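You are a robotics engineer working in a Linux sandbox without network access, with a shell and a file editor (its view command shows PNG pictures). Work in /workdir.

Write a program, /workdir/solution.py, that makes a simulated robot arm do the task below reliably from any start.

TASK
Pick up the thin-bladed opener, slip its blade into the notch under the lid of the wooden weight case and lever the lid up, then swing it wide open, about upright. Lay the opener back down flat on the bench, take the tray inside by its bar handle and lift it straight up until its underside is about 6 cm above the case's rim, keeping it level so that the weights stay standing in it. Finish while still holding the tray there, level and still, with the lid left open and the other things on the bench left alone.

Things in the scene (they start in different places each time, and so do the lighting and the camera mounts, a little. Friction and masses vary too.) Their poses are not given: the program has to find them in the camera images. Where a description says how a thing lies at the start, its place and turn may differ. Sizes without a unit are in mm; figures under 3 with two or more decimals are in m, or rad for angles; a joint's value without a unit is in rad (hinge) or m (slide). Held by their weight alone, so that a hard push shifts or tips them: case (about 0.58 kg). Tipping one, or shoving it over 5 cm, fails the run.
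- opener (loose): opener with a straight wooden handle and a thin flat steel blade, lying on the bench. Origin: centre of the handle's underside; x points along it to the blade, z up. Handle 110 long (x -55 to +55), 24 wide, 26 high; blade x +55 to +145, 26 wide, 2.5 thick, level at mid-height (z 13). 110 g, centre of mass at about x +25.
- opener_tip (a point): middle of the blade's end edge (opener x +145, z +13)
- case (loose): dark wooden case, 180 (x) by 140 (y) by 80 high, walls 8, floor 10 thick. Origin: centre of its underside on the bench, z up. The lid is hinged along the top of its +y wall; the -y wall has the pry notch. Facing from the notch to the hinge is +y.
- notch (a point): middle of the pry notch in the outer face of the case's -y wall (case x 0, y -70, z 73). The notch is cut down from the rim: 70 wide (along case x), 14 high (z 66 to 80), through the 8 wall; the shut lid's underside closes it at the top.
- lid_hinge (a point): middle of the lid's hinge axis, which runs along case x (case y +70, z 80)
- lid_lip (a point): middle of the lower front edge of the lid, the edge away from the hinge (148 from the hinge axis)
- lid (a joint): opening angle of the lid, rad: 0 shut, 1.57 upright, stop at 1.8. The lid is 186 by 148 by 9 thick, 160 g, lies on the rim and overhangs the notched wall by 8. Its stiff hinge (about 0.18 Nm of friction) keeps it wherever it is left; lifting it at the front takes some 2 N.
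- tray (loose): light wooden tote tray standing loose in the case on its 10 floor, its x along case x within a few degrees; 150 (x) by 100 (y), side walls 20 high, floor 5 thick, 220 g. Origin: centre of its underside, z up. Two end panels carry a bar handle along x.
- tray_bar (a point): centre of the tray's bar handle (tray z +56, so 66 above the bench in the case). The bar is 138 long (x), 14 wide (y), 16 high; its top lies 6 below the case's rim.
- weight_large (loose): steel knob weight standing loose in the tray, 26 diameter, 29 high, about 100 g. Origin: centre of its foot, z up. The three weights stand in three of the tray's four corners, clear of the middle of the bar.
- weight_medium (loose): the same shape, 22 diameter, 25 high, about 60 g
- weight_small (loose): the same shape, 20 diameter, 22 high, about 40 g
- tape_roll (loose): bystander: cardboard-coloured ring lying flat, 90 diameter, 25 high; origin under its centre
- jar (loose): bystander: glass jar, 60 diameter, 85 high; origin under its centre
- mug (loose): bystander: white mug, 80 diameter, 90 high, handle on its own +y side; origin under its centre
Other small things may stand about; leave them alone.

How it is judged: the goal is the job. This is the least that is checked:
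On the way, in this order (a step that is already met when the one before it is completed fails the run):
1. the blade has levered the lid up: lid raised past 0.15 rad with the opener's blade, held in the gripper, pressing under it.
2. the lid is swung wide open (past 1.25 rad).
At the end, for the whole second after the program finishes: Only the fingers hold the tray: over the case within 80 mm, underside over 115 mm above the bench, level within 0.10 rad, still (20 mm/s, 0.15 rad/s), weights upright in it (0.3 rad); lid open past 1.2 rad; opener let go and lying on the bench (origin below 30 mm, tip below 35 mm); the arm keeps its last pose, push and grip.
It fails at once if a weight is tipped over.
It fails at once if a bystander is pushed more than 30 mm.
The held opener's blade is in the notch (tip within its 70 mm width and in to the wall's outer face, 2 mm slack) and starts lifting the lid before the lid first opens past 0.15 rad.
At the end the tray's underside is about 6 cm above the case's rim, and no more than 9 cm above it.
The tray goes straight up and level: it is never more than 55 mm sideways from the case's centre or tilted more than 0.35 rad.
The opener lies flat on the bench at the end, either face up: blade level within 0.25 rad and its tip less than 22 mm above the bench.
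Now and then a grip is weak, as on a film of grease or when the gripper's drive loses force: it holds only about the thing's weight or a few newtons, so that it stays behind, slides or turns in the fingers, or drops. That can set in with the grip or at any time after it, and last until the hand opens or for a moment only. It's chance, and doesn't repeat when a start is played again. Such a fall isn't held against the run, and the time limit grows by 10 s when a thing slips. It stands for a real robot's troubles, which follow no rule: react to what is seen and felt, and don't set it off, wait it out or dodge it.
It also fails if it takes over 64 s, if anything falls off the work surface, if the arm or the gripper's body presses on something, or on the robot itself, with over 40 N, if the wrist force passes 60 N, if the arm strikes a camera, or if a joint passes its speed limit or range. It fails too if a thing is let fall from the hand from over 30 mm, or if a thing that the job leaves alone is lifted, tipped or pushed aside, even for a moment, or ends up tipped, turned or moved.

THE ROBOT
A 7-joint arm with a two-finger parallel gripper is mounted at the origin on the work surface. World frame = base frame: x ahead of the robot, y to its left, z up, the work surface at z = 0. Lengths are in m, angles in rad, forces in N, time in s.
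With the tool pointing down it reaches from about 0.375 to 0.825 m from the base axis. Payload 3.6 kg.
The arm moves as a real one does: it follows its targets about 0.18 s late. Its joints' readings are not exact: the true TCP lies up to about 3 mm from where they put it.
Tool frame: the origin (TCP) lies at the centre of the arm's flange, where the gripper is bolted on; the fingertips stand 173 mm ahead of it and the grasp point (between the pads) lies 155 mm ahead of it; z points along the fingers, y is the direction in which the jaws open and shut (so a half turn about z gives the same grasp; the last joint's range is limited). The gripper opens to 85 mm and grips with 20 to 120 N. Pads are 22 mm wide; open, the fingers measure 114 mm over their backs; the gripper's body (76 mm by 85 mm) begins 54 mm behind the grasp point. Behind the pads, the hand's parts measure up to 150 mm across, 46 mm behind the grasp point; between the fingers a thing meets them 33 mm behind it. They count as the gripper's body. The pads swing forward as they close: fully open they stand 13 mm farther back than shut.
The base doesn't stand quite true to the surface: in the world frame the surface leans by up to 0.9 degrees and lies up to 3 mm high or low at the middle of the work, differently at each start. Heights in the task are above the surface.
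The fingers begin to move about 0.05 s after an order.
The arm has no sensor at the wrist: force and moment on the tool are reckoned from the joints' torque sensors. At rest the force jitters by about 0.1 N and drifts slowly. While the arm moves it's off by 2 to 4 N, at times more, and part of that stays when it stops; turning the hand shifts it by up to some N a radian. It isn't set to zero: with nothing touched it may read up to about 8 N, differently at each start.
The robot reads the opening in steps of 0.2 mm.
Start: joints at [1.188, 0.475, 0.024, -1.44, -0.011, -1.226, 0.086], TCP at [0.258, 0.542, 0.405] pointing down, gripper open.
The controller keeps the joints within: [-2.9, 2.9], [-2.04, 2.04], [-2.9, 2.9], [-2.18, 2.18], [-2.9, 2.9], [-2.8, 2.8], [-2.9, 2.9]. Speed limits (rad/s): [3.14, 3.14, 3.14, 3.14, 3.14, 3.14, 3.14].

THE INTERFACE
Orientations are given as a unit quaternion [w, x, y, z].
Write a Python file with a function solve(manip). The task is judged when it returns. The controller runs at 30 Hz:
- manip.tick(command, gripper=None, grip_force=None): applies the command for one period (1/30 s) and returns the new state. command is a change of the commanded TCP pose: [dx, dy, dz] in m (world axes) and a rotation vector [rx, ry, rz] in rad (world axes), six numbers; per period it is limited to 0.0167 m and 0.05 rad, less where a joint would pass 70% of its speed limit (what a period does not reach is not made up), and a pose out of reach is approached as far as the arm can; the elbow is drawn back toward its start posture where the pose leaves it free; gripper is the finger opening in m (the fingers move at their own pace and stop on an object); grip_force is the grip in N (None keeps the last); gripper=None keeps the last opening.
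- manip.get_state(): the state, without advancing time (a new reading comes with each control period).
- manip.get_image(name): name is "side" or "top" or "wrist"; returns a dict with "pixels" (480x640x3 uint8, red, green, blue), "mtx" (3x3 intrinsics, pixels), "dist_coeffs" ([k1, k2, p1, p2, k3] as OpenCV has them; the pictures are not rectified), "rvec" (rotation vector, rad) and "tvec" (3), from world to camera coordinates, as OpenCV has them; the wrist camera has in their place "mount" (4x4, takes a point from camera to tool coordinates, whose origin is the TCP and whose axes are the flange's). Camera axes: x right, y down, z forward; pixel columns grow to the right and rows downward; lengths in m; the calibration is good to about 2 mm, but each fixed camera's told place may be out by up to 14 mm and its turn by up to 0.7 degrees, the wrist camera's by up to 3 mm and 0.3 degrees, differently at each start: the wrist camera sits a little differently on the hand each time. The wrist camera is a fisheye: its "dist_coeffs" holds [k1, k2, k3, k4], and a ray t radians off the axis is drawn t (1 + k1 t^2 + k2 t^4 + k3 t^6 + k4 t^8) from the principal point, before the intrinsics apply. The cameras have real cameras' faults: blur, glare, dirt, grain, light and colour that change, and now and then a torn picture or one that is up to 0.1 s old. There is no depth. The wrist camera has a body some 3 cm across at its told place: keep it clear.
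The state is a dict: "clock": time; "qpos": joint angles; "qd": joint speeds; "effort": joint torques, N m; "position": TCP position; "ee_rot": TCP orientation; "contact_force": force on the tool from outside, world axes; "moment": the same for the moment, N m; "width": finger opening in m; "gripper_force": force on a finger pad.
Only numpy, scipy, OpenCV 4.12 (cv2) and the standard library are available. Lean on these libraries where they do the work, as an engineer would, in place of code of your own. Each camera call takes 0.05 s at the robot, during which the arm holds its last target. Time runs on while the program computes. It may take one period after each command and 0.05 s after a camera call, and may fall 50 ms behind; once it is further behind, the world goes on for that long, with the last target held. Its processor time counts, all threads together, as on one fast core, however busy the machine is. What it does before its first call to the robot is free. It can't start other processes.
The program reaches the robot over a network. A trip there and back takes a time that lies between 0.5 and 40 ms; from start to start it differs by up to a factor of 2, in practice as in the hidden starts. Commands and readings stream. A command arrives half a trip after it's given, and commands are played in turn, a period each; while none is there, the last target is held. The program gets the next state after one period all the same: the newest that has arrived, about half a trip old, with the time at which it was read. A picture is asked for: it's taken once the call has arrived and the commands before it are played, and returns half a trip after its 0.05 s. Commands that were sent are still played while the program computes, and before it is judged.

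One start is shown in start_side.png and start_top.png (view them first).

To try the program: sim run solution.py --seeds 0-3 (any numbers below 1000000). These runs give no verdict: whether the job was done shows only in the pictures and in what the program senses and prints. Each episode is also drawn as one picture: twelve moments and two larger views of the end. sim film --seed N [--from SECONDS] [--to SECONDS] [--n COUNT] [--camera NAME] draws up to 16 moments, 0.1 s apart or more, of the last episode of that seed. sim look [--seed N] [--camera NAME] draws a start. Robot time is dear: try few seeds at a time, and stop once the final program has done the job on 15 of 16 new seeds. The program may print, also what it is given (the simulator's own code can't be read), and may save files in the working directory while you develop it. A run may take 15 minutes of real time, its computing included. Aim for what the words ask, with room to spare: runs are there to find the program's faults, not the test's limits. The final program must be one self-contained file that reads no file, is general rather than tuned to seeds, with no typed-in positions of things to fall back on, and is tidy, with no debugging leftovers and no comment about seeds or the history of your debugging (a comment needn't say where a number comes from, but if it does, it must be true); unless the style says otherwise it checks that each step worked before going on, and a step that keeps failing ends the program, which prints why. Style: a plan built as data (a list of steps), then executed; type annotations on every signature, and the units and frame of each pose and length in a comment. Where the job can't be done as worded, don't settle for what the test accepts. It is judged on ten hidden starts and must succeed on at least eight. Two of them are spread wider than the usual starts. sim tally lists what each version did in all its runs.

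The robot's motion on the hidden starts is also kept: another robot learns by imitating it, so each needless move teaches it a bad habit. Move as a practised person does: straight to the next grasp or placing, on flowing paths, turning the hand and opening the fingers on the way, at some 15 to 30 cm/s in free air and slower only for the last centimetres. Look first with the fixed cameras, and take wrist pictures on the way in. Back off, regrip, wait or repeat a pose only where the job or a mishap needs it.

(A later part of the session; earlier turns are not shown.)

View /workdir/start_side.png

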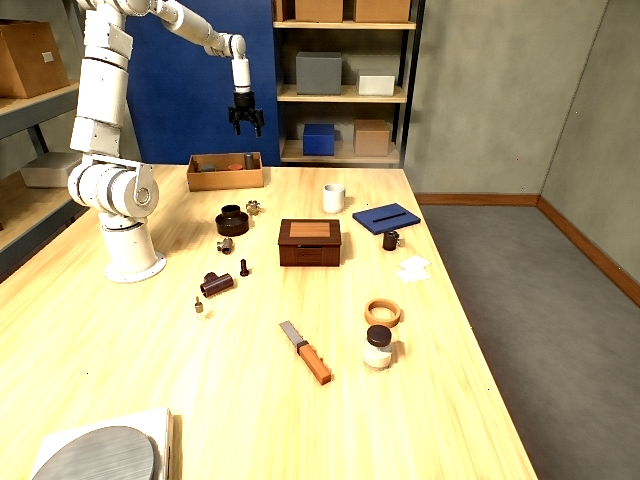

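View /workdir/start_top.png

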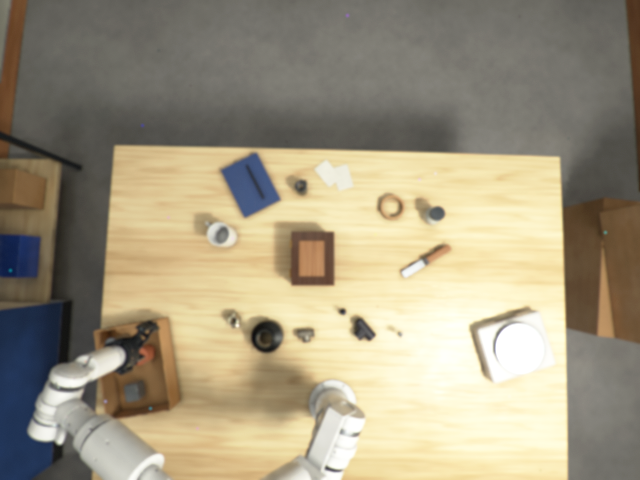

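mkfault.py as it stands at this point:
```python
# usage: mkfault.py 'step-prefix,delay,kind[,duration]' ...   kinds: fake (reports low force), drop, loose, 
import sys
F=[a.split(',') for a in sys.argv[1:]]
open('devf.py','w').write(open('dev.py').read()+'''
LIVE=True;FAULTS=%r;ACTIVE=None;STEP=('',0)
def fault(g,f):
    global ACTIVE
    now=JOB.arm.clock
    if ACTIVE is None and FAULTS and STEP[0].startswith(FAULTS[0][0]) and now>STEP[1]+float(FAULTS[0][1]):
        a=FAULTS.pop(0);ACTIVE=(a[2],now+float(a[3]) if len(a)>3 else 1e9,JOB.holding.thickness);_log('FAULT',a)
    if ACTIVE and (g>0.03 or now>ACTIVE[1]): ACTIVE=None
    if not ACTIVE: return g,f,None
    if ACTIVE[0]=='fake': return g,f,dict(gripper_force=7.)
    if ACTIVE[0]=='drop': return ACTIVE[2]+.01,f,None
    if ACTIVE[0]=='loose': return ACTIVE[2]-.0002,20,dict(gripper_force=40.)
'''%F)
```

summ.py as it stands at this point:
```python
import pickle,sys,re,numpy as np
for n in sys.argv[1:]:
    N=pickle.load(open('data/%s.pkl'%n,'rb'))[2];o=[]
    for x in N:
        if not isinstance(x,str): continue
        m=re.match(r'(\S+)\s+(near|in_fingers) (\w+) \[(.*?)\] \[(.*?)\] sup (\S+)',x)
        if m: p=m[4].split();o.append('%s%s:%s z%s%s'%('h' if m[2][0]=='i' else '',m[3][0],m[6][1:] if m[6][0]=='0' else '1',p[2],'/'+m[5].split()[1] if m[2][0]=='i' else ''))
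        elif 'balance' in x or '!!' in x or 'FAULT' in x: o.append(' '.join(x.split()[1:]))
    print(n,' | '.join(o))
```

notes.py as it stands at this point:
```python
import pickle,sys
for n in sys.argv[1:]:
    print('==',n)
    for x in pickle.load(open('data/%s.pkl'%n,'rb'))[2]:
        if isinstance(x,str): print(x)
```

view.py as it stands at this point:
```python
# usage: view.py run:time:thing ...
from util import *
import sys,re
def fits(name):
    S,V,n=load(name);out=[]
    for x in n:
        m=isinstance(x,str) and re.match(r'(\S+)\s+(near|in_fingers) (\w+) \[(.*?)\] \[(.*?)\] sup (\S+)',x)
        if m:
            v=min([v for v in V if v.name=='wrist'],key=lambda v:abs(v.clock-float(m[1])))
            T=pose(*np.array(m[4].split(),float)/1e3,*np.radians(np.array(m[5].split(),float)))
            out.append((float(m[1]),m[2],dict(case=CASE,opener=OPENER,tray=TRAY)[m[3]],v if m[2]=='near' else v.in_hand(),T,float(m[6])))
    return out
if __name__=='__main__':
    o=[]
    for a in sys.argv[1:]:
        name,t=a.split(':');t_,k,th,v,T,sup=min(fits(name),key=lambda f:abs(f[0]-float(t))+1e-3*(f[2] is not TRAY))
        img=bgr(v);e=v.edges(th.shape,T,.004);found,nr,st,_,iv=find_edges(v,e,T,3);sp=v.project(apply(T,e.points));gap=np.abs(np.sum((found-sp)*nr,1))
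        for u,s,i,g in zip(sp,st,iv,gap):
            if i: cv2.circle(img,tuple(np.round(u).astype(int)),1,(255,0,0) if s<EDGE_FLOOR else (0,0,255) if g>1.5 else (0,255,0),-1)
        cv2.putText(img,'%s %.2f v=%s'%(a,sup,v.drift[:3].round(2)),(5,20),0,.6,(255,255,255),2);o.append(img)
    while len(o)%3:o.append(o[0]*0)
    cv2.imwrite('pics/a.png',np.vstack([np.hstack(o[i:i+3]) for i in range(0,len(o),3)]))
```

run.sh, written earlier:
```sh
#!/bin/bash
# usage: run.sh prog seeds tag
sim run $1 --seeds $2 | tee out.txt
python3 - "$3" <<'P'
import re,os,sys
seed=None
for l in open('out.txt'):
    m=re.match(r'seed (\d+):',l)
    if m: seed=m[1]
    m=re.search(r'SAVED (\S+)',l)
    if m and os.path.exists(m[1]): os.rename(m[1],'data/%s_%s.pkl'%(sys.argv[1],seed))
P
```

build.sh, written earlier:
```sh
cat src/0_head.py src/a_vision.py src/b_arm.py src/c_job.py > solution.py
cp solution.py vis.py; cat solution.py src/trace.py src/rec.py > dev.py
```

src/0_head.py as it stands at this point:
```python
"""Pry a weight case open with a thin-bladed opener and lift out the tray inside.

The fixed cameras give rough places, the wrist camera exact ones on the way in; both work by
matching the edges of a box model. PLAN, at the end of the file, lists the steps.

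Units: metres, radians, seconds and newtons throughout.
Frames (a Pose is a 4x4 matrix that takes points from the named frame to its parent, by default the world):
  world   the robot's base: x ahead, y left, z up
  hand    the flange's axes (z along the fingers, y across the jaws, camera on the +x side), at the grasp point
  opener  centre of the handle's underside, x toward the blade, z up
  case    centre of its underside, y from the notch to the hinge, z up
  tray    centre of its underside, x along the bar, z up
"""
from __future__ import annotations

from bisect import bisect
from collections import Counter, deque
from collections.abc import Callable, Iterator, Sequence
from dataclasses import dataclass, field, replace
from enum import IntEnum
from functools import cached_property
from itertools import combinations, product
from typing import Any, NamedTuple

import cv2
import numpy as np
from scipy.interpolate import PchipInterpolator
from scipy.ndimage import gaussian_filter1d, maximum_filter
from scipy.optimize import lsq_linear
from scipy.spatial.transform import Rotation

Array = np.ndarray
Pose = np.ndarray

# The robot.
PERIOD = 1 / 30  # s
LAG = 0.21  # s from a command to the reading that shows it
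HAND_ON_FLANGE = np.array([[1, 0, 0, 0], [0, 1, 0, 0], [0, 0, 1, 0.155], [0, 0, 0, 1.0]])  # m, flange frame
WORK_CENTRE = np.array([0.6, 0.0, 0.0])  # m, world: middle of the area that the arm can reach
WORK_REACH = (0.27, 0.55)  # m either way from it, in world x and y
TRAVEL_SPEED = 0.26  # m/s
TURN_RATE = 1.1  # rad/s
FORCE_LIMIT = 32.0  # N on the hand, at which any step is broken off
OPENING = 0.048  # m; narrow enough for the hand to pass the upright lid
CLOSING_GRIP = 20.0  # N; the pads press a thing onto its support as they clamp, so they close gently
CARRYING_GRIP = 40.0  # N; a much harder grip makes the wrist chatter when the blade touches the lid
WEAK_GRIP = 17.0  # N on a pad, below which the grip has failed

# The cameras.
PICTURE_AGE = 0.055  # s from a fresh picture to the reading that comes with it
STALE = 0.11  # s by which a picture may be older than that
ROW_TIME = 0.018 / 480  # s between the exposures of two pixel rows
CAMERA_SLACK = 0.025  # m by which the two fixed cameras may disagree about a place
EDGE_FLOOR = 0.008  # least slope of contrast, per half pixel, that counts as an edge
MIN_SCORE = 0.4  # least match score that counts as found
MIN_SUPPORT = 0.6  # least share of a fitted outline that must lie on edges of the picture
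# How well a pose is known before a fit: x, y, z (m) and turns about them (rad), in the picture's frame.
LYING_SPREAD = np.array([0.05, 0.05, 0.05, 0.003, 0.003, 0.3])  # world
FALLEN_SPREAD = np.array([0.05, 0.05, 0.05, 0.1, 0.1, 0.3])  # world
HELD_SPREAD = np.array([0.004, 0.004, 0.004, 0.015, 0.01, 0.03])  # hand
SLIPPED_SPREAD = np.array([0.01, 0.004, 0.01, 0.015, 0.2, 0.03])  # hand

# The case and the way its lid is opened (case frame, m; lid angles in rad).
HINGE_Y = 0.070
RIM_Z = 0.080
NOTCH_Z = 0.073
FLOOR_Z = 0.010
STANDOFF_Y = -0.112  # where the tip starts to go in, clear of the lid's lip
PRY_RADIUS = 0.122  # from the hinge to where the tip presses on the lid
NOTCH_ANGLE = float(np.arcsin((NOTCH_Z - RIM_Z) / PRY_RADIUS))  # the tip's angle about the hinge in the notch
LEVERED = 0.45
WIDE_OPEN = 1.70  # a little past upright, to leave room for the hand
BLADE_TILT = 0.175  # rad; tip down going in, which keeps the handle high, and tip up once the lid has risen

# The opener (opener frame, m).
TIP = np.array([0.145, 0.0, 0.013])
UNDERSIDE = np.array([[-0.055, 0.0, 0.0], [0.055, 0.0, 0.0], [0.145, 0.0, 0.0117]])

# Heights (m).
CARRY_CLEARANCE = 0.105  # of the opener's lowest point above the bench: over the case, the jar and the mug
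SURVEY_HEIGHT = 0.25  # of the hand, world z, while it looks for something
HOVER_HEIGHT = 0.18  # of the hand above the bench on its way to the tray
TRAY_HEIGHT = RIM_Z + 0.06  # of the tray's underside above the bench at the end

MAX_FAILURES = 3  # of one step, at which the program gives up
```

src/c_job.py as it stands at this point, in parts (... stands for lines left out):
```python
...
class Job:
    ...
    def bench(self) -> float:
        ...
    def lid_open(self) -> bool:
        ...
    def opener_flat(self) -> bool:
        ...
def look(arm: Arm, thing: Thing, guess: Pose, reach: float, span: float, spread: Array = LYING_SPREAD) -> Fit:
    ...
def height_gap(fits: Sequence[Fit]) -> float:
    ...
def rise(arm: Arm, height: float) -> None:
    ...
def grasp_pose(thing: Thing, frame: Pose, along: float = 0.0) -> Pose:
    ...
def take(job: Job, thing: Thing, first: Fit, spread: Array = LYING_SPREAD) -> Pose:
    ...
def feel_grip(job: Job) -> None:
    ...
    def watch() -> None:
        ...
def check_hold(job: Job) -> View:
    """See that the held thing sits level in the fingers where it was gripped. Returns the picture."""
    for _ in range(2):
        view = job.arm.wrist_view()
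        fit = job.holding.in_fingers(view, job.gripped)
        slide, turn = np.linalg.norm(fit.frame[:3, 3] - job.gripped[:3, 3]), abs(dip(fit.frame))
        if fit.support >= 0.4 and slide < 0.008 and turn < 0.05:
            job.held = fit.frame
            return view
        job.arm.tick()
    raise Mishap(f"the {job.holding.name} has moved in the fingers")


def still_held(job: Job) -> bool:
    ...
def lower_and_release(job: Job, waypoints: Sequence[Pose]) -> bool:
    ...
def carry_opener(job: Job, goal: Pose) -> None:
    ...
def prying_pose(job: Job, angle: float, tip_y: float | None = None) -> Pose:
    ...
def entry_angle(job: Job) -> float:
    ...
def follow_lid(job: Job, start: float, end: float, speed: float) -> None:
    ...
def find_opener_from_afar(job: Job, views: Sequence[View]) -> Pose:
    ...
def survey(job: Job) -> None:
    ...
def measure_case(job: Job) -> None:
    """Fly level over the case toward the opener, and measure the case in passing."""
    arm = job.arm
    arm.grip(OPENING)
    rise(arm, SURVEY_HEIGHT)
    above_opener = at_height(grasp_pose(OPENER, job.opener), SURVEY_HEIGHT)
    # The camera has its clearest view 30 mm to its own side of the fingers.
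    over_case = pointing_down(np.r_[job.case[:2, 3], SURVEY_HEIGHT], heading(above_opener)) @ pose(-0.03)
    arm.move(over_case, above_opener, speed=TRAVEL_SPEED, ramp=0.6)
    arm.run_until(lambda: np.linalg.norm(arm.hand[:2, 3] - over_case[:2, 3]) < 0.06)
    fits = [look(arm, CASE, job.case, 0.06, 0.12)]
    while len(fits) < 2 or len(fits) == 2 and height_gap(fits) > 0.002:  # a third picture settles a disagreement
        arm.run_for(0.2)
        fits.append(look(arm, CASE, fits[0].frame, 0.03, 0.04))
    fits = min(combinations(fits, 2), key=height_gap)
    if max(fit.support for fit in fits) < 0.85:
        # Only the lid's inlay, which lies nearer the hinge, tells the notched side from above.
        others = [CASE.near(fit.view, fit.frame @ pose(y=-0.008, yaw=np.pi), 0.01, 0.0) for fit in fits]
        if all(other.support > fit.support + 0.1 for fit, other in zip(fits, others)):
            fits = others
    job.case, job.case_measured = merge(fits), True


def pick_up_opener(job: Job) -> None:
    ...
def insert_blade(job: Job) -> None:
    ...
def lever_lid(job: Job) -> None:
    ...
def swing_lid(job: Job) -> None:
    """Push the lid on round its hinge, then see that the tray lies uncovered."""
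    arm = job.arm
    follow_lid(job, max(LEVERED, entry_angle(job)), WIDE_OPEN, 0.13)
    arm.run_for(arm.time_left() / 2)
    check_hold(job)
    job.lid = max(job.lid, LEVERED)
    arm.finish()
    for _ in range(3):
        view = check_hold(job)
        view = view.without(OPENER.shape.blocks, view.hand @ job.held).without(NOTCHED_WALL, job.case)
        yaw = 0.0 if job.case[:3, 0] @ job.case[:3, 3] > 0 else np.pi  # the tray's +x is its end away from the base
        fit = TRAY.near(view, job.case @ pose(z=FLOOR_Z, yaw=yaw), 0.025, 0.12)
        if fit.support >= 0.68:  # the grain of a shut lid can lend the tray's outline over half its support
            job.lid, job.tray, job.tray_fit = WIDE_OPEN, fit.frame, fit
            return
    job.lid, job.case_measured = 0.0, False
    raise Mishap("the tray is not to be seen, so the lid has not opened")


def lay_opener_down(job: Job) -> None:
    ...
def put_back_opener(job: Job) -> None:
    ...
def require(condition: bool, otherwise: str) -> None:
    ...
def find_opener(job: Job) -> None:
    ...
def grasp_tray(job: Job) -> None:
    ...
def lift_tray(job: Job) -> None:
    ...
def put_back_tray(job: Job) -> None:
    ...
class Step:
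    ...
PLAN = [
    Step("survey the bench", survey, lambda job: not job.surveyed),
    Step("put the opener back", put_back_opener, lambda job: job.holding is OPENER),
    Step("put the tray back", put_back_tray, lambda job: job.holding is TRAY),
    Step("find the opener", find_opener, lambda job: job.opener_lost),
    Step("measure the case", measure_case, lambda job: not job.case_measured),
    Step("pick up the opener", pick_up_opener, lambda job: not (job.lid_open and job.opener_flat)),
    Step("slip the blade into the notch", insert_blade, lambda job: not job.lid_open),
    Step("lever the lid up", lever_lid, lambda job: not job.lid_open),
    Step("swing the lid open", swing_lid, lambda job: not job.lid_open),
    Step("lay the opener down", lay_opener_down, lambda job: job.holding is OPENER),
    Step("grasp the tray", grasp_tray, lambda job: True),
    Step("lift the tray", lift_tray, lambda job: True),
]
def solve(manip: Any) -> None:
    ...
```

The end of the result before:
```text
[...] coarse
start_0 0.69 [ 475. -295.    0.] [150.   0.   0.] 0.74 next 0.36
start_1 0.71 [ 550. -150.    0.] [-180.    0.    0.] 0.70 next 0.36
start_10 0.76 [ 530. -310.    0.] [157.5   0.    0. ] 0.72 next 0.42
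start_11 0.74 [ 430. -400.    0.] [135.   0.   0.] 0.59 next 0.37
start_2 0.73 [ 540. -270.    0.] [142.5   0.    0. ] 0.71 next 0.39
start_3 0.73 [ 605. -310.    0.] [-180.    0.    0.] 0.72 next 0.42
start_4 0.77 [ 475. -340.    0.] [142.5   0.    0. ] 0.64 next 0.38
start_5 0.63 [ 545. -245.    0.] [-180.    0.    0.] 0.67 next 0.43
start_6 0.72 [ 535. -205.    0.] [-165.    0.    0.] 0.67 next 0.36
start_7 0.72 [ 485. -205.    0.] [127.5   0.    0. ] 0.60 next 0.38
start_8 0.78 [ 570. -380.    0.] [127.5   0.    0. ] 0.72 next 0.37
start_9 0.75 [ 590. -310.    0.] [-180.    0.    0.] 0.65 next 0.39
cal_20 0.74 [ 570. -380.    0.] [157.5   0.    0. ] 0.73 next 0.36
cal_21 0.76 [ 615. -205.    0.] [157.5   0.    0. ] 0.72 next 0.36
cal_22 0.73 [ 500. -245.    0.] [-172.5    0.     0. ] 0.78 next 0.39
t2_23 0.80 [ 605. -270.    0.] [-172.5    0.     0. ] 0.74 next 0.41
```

```bash
cd /workdir; python3 - <<'E'
def rep(a,b):
    global s
    assert a in s,a
    s=s.replace(a,b)
s=open('src/0_head.py').read()
rep("MIN_SUPPORT = 0.6 ","MIN_SUPPORT = 0.72 ");rep("MIN_SCORE = 0.4 ","MIN_SCORE = 0.45 ");open('src/0_head.py','w').write(s)
s=open('src/c_job.py').read()
rep("fit.support >= 0.4 and","fit.support >= 0.5 and")
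rep("if max(fit.support for fit in fits) < 0.85:","if min(fit.support for fit in fits) < 0.9:")
rep("all(other.support > fit.support + 0.1 for fit, other in zip(fits, others))","sum(fit.support for fit in others) > sum(fit.support for fit in fits) + 0.15")
rep("""        if fit.support >= 0.68:  # the grain of a shut lid can lend the tray's outline over half its support
""","""        # A shut lid's grain can pass for a faint tray, so a faint tray must also fit better than a shut lid.
        if fit.support > 0.85 or fit.support > max(MIN_SUPPORT, CASE.near(view, job.case, 0.03, 0.04).support):
""")
open('src/c_job.py','w').write(s)
E
sh build.sh; q(){ grep -v 'SAVED\|printed:'; }; python3 mkfault.py 'slip,1.3,drop' 'lift,0.7,loose'; ./run.sh devf.py 2 g | q;  python3 mkfault.py 'lever,0.5,loose'; ./run.sh devf.py 3 g | q; python3 mkfault.py 'swing,0.9,drop'; ./run.sh devf.py 10 g | q; python3 summ.py g_2 g_3 g_10
```

```text
seed 2: ran (38.73 s, 0.52 s of it while the program computed)
  peaks (forces smoothed over 0.04 s; joint_speed as a share of its limit): {'wrist_N': 14.92, 'joint_speed': 0.43}
    Trouble in 'slip the blade into the notch': the grip on the opener failed: 9 N at 24 mm.
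    Trouble in 'slip the blade into the notch': the grip on the opener failed: 0 N at 33 mm.
    Trouble in 'put the opener back': the opener is not where it was expected.
    Done: the lid is open, the opener laid down and the tray held above the case.
    BUZZ 0.16 
seed 2 drawn, picture: /workdir/pics/film_38_2.png
1 run
seed 3: ran (38.63 s, 0.45 s of it while the program computed)
  peaks (forces smoothed over 0.04 s; joint_speed as a share of its limit): {'wrist_N': 19.52, 'joint_speed': 0.38}
    Trouble in 'swing the lid open': the opener has moved in the fingers.
    Trouble in 'put the opener back': the opener is not where it was expected.
    Done: the lid is open, the opener laid down and the tray held above the case.
    BUZZ 0.18 
seed 3 drawn, picture: /workdir/pics/film_39_3.png
1 run
seed 10: ran (23.31 s, 0.92 s of it while the program computed)
  peaks (forces smoothed over 0.04 s; joint_speed as a share of its limit): {'wrist_N': 21.93, 'joint_speed': 0.38}
    Trouble in 'swing the lid open': the grip on the opener failed: 0 N at 34 mm.
    Trouble in 'put the opener back': the opener is not where it was expected.
    Trouble in 'find the opener': the opener is not to be seen.
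    Trouble in 'find the opener': the opener is not to be seen.
    Giving up: could not find the opener: the opener is not to be seen.
    BUZZ 0.22 
seed 10 drawn, picture: /workdir/pics/film_40_10.png
1 run
g_2 c:.99 z-1.6 | c:1 z-1.5 | o:1 z-5.5 | o:.91 z-4.9 | !! the grip on the opener failed: 9 N at 24 mm | o:1 z-4.6 | o:1 z-5.3 | o:.92 z-4.8 | FAULT ['slip', '1.3', 'drop'] | !! the grip on the opener failed: 0 N at 33 mm | ho:.25 z13.1/-39.8 | o:.22 z-42.5 | o:.24 z-13.4 | o:.22 z-5.3 | !! the opener is not where it was expected | o:.99 z-3.1 | o:.98 z-6.6 | o:.96 z-5.6 | ho:1 z29.9/-0.2 | ho:.98 z29.8/-0.4 | ho:1 z30.2/-0.5 | ho:.95 z30.5/-0.3 | t:.92 z9.6 | o:.91 z-7.3 | t:.95 z9.4 | balance 13.4 | ht:.81 z57.4/-0. | FAULT ['lift', '0.7', 'loose'] | ht:1 z58.5/0.4
g_3 c:.99 z-2.6 | c:1 z-1.8 | o:.99 z-7. | o:.97 z-5.1 | ho:1 z28.4/-0.7 | FAULT ['lever', '0.5', 'loose'] | ho:1 z28.4/-0.8 | ho:.38 z39.3/-3.9 | ho:.20 z12./-39.2 | !! the opener has moved in the fingers | ho:.26 z19.1/-0.6 | o:.08 z-18.3 | o:.00 z-4.9 | o:.08 z-4.3 | !! the opener is not where it was expected | o:.81 z-2.6 | o:.98 z-2.5 | o:.93 z-16.6 | ho:.98 z28.3/-0.6 | ho:1 z28.4/-0.6 | ho:1 z28.7/-0.6 | ho:.98 z28.8/-0.5 | t:.75 z7.8 | c:.31 z-0.6 | o:.95 z-6. | t:.95 z8.9 | balance -4.7 | ht:.89 z57.6/1.2 | ht:.94 z58.3/1.1
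g_10 c:.99 z-0.3 | c:1 z0.3 | o:1 z-4.4 | o:.98 z-4.9 | ho:1 z27.3/-0.4 | ho:1 z27.3/-0.5 | ho:1 z27.3/-0.4 | FAULT ['swing', '0.9', 'drop'] | !! the grip on the opener failed: 0 N at 34 mm | ho:.44 z18.1/70.4 | o:.00 z-3.7 | o:.00 z-3.7 | o:.00 z-3.7 | !! the opener is not where it was expected | o:.68 z5.5 | !! the opener is not to be seen | o:.59 z34. | !! the opener is not to be seen | o:.62 z32.7 | !! the opener is not to be seen
```

```bash
cd /workdir; python3 notes.py g_10 | tail -22; python3 notes.py g_3 | sed -n 10,30p; python3 view.py $(python3 - <<'E'
from view import *
F=fits('g_10');print(*['g_10:%.2f'%F[i][0] for i in(7,11,12)])
F=fits('g_3');print(*['g_3:%.2f'%F[i][0] for i in(6,7,12)])
F=fits('g_3');print(*['g_3:%.2f'%f[0] for f in F if f[2] is TRAY][:1])
F=fits('g_2');print(*['g_2:%.2f'%F[i][0] for i in(11,-2)])
E
)
```

View /workdir/pics/a.png

View /workdir/pics/film_40_10.png

```text
8.75     in_fingers opener [22.9 -1.5 27.3] [-179.3   -0.4  179.9] sup 1.00
10.38 lever the lid up
11.08     in_fingers opener [22.9 -1.5 27.3] [-179.4   -0.5  179.8] sup 1.00
11.08 swing the lid open
11.98     in_fingers opener [22.9 -1.5 27.3] [-179.3   -0.4  179.9] sup 1.00
12.02 FAULT ['swing', '0.9', 'drop']
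12.22 !! the grip on the opener failed: 0 N at 34 mm
12.22 put the opener back
12.61     in_fingers opener [ 0.5  2.3 18.1] [-163.    70.4 -166. ] sup 0.44
17.27     near opener [ 553.8 -334.9   -3.7] [151.7   0.    0. ] sup 0.00
17.39     near opener [ 508.8 -334.9   -3.7] [165.5   0.    0. ] sup 0.00
17.52     near opener [ 506.3 -334.9   -3.7] [165.5   0.    0. ] sup 0.00
17.56 !! the opener is not where it was expected
17.56 find the opener
19.08     near opener [ 417.9 -121.3    5.5] [65.3 -0.   0. ] sup 0.68
19.32 !! the opener is not to be seen
19.32 find the opener
20.33     near opener [ 424.4 -138.6   34. ] [65.8 -0.   0. ] sup 0.59
20.58 !! the opener is not to be seen
20.58 find the opener
21.58     near opener [ 424.2 -138.3   32.7] [66.1  0.   0. ] sup 0.62
21.82 !! the opener is not to be seen
8.98     in_fingers opener [26.   0.2 28.4] [-179.8   -0.7  179.8] sup 1.00
10.65 lever the lid up
11.18 FAULT ['lever', '0.5', 'loose']
11.32     in_fingers opener [26.   0.2 28.4] [-179.8   -0.8  179.7] sup 1.00
11.32 swing the lid open
12.20     in_fingers opener [ 0.4  5.2 39.3] [178.6  -3.9 179.6] sup 0.38
12.36     in_fingers opener [34.7  3.2 12. ] [ 178.7  -39.2 -180. ] sup 0.20
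12.45 !! the opener has moved in the fingers
12.45 put the opener back
12.82     in_fingers opener [27.8  1.3 19.1] [179.9  -0.6 179.9] sup 0.26
16.98     near opener [ 603.8 -279.1  -18.3] [174.3  -0.   -0. ] sup 0.08
17.09     near opener [ 591.3 -274.9   -4.9] [-175.9    0.     0. ] sup 0.00
17.21     near opener [ 626.3 -261.1   -4.3] [-177.4    0.     0. ] sup 0.08
17.24 !! the opener is not where it was expected
17.24 find the opener
18.76     near opener [ 679.5 -265.3   -2.6] [125.4  -0.1  -0.1] sup 0.81
18.76 pick up the opener
19.84     near opener [ 679.8 -265.4   -2.5] [124.6  -0.1  -0.1] sup 0.98
21.19     near opener [ 678.2 -267.   -16.6] [124.3  -0.1  -0.1] sup 0.93
22.57 slip the blade into the notch
23.82     in_fingers opener [27.9 -0.  28.3] [-179.8   -0.6  179.1] sup 0.98
```

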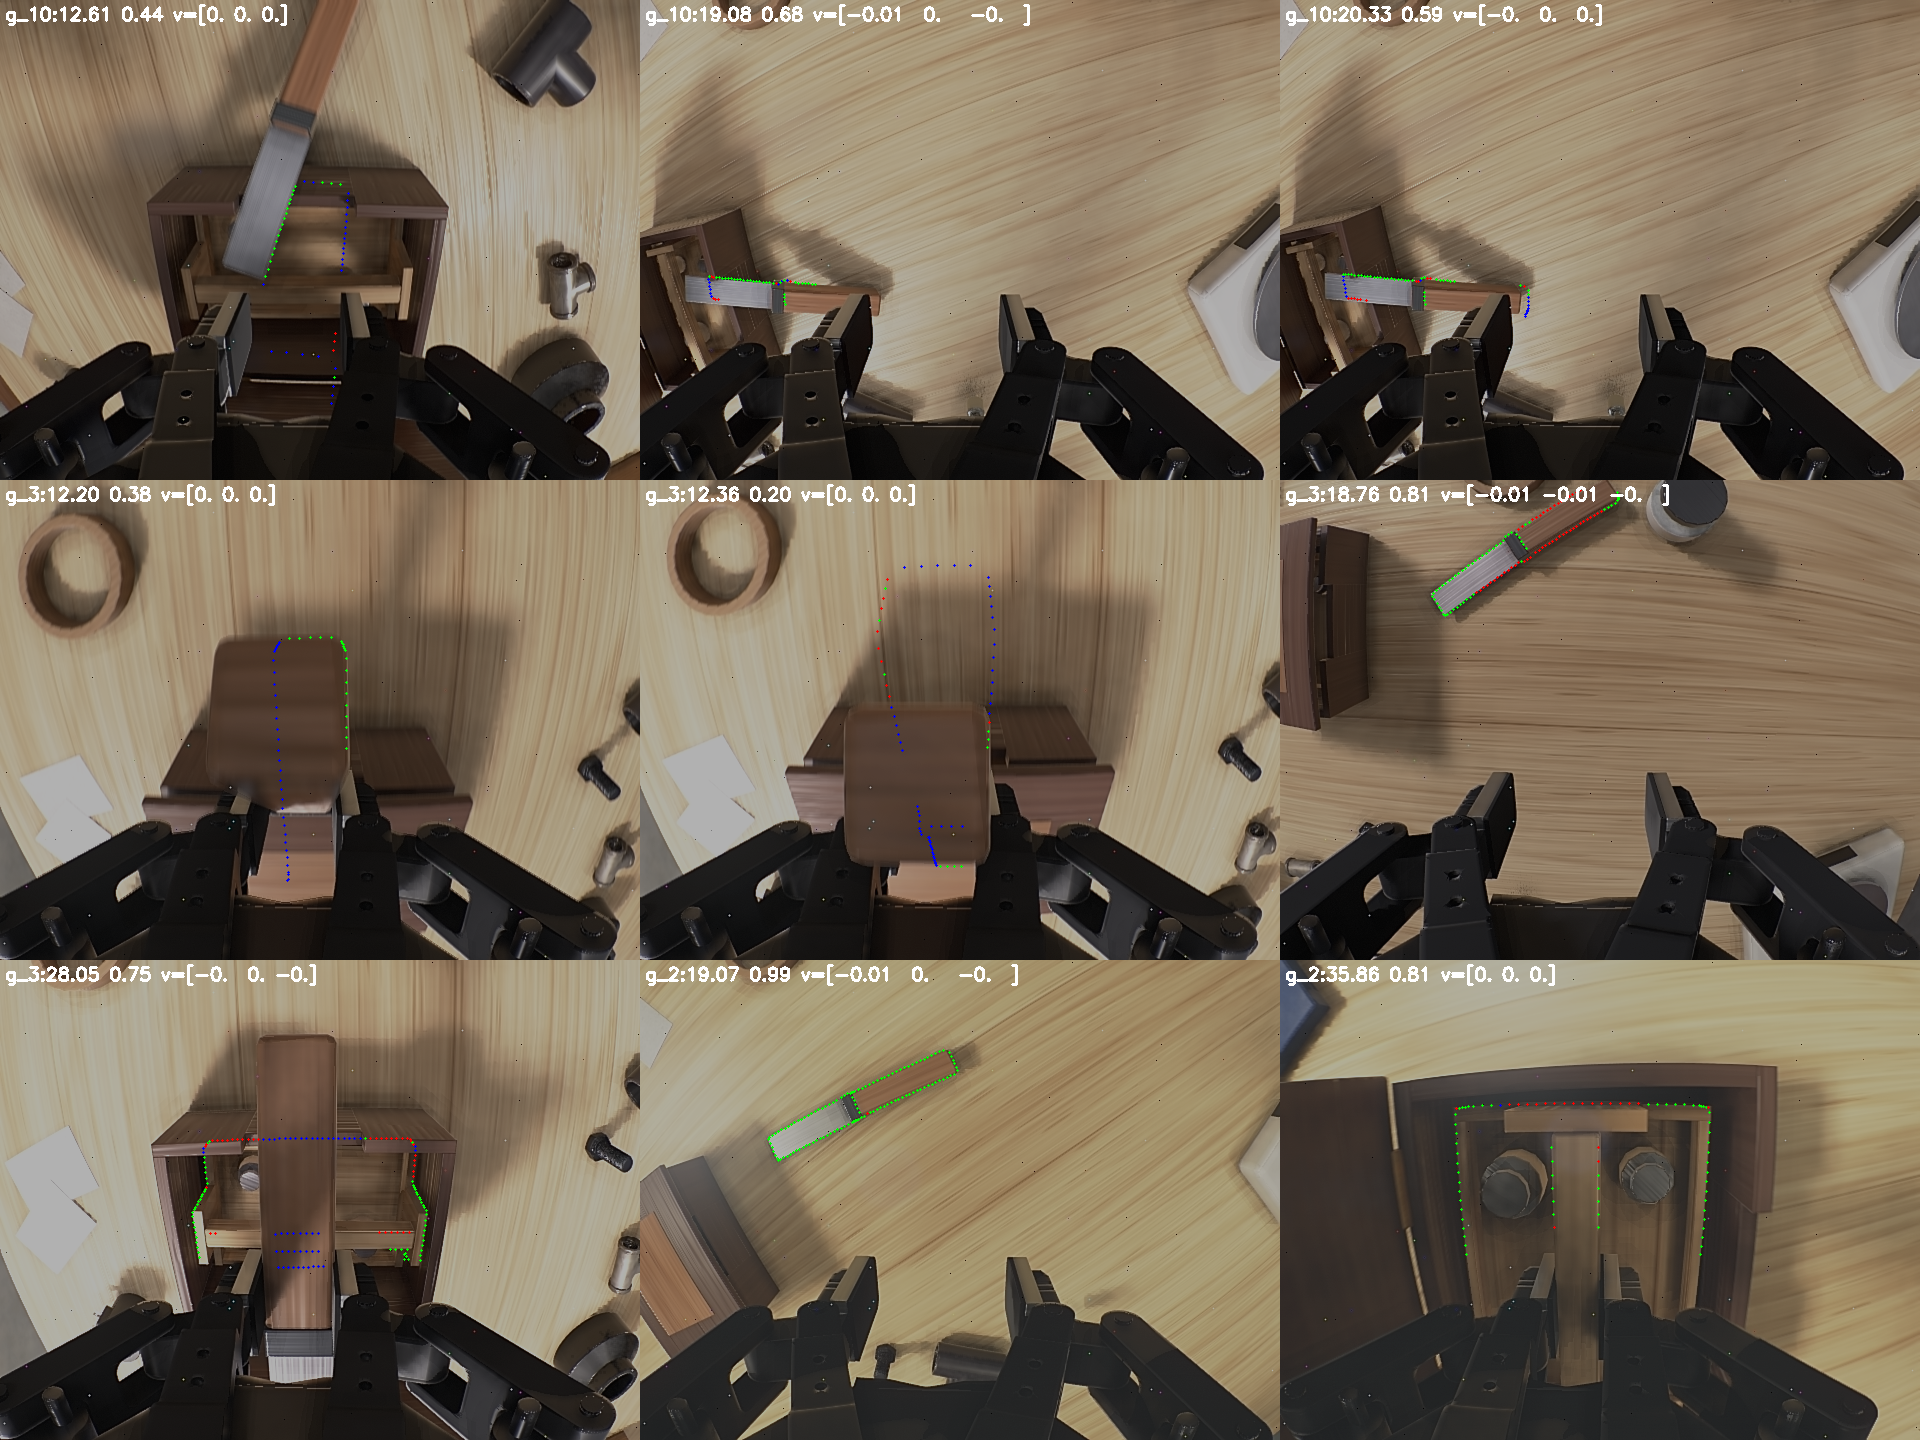

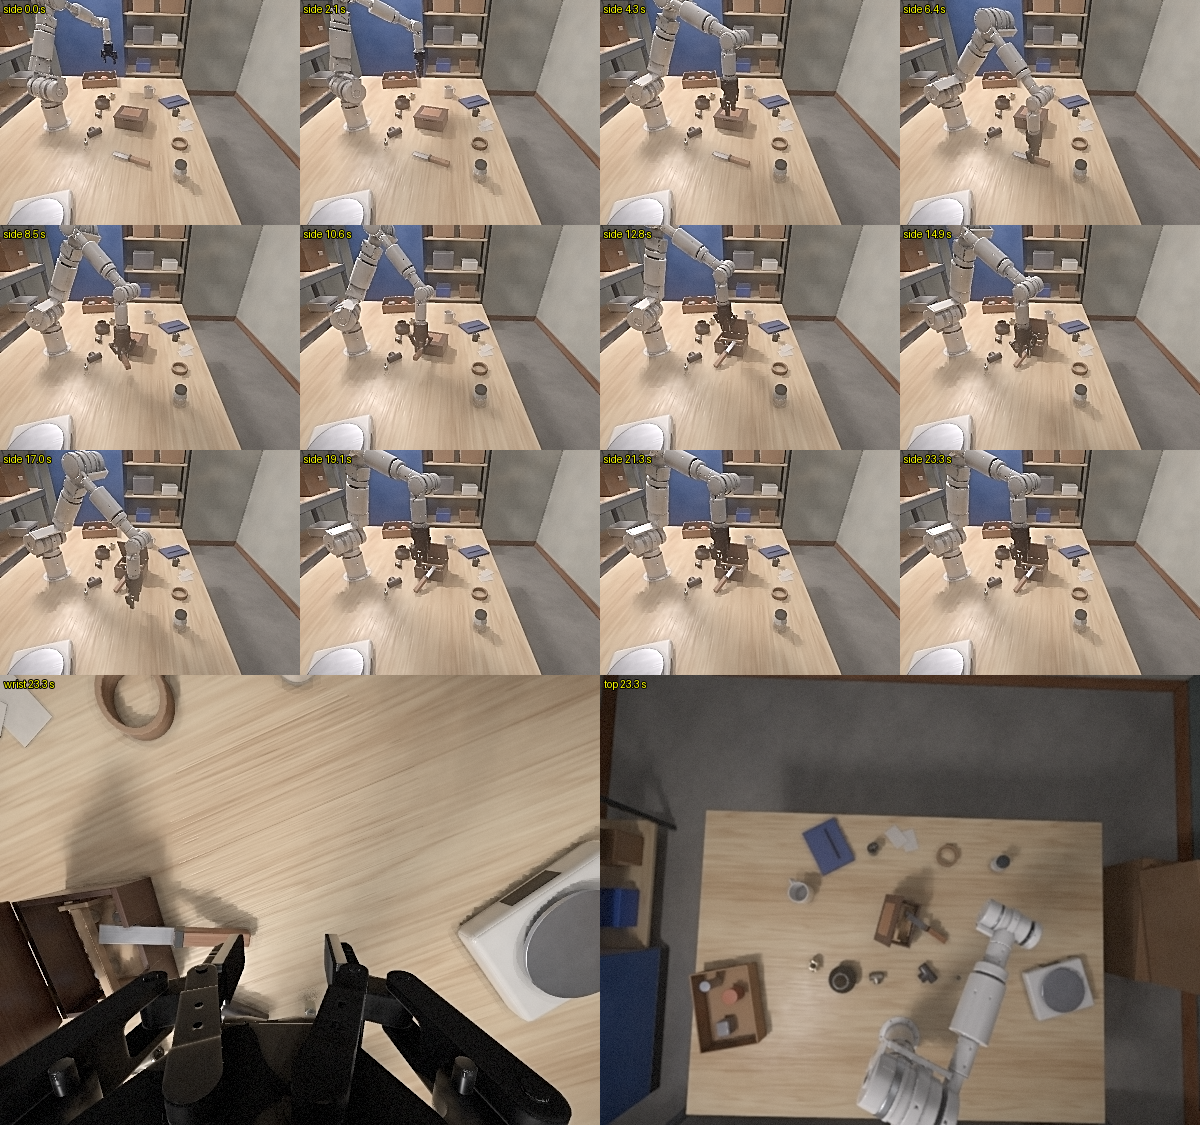

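```bash
cd /workdir; cat > steep.py <<'E'
from view import *
import time
F=[f for f in fits('g_3') if f[1]=='in_fingers'];g=F[0][4];o=[]
for f in F[2:5]:
    v=f[3]
    for step,z,cell in((.1,0,.002),(.05,-.03,.002),(.04,-.04,.0015)):
        t=time.process_time()
        G=[(OPENER.shape,pose(z=s,pitch=a)@g) for s in(0,.006,.012,.018) for a in np.arange(-.7,1.41,step)]
        m=search([v],G,np.array([0,0,z]),(.02,.002),cell,.2);r=refine(v,OPENER.shape,m.frame,SLIPPED_SPREAD,20)
        print(f[0],step,z,'%.2f'%m.score,show(m.frame),show(r.frame),'%.2f'%r.support,'grip in opener',np.linalg.inv(r.frame)[:3,3]*1e3,'%.2f'%(time.process_time()-t))
        img=bgr(v);draw(v,OPENER.shape,r.frame,img);o.append(img)
cv2.imwrite('pics/a.png',np.vstack([np.hstack(o[i:i+3]) for i in(0,3,6)]))
E
OPENBLAS_NUM_THREADS=1 python3 steep.py
```

View /workdir/pics/a.png

```text
12.2 0.1 0 0.75 [47.9 -1.8 -1.9] [-179.4  -69.5  179.3] [36.8  1.3  1.5] [ 178.1  -53.5 -178.9] 0.47 grip in opener [20.64 -1.95 30.45] 0.09
12.2 0.05 -0.03 0.79 [52.3 -1.8  0.5] [-179.2  -75.2  179. ] [38.4  1.5  3.6] [ 176.8  -51.4 -179.2] 0.25 grip in opener [21.07 -3.21 32.18] 0.12
12.2 0.04 -0.04 0.76 [49.3 -1.3  0.5] [-179.2  -75.2  179. ] [36.6  0.1 -1.1] [-179.5  -62.8  179.7] 0.56 grip in opener [17.65  0.05 32.05] 0.18
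12.36 0.1 0 0.64 [ 29.9  -1.8 -13.9] [-179.4  -69.5  179.3] [ 29.9  -1.8 -13.9] [-179.4  -69.5  179.3] 0.00 grip in opener [23.54  1.8  23.1 ] 0.07
12.36 0.05 -0.03 0.76 [ 39.1  -1.8 -15.7] [-179.3  -72.3  179.2] [ 39.1  -1.8 -15.7] [-179.3  -72.3  179.2] 0.00 grip in opener [26.86  1.78 32.53] 0.14
12.36 0.04 -0.04 0.78 [ 39.5  -1.3 -16.1] [-179.3  -72.9  179.2] [ 39.5  -1.3 -16.1] [-179.3  -72.9  179.2] 0.00 grip in opener [26.97  1.28 33.02] 0.16
12.82 0.1 0 0.75 [ 19.9   2.2 -13.9] [-179.4  -69.5  179.3] [ 19.9   2.2 -13.9] [-179.4  -69.5  179.3] 0.00 grip in opener [20.04 -2.18 13.73] 0.06
12.82 0.05 -0.03 0.71 [27.1  2.2 -9.7] [-179.3  -72.3  179.2] [27.1  2.2 -9.7] [-179.3  -72.3  179.2] 0.00 grip in opener [17.51 -2.22 22.91] 0.11
12.82 0.04 -0.04 0.72 [23.6  0.2 -2.7] [-179.4  -70.6  179.2] [23.6  0.2 -2.7] [-179.4  -70.6  179.2] 0.00 grip in opener [10.35 -0.24 21.38] 0.13
```

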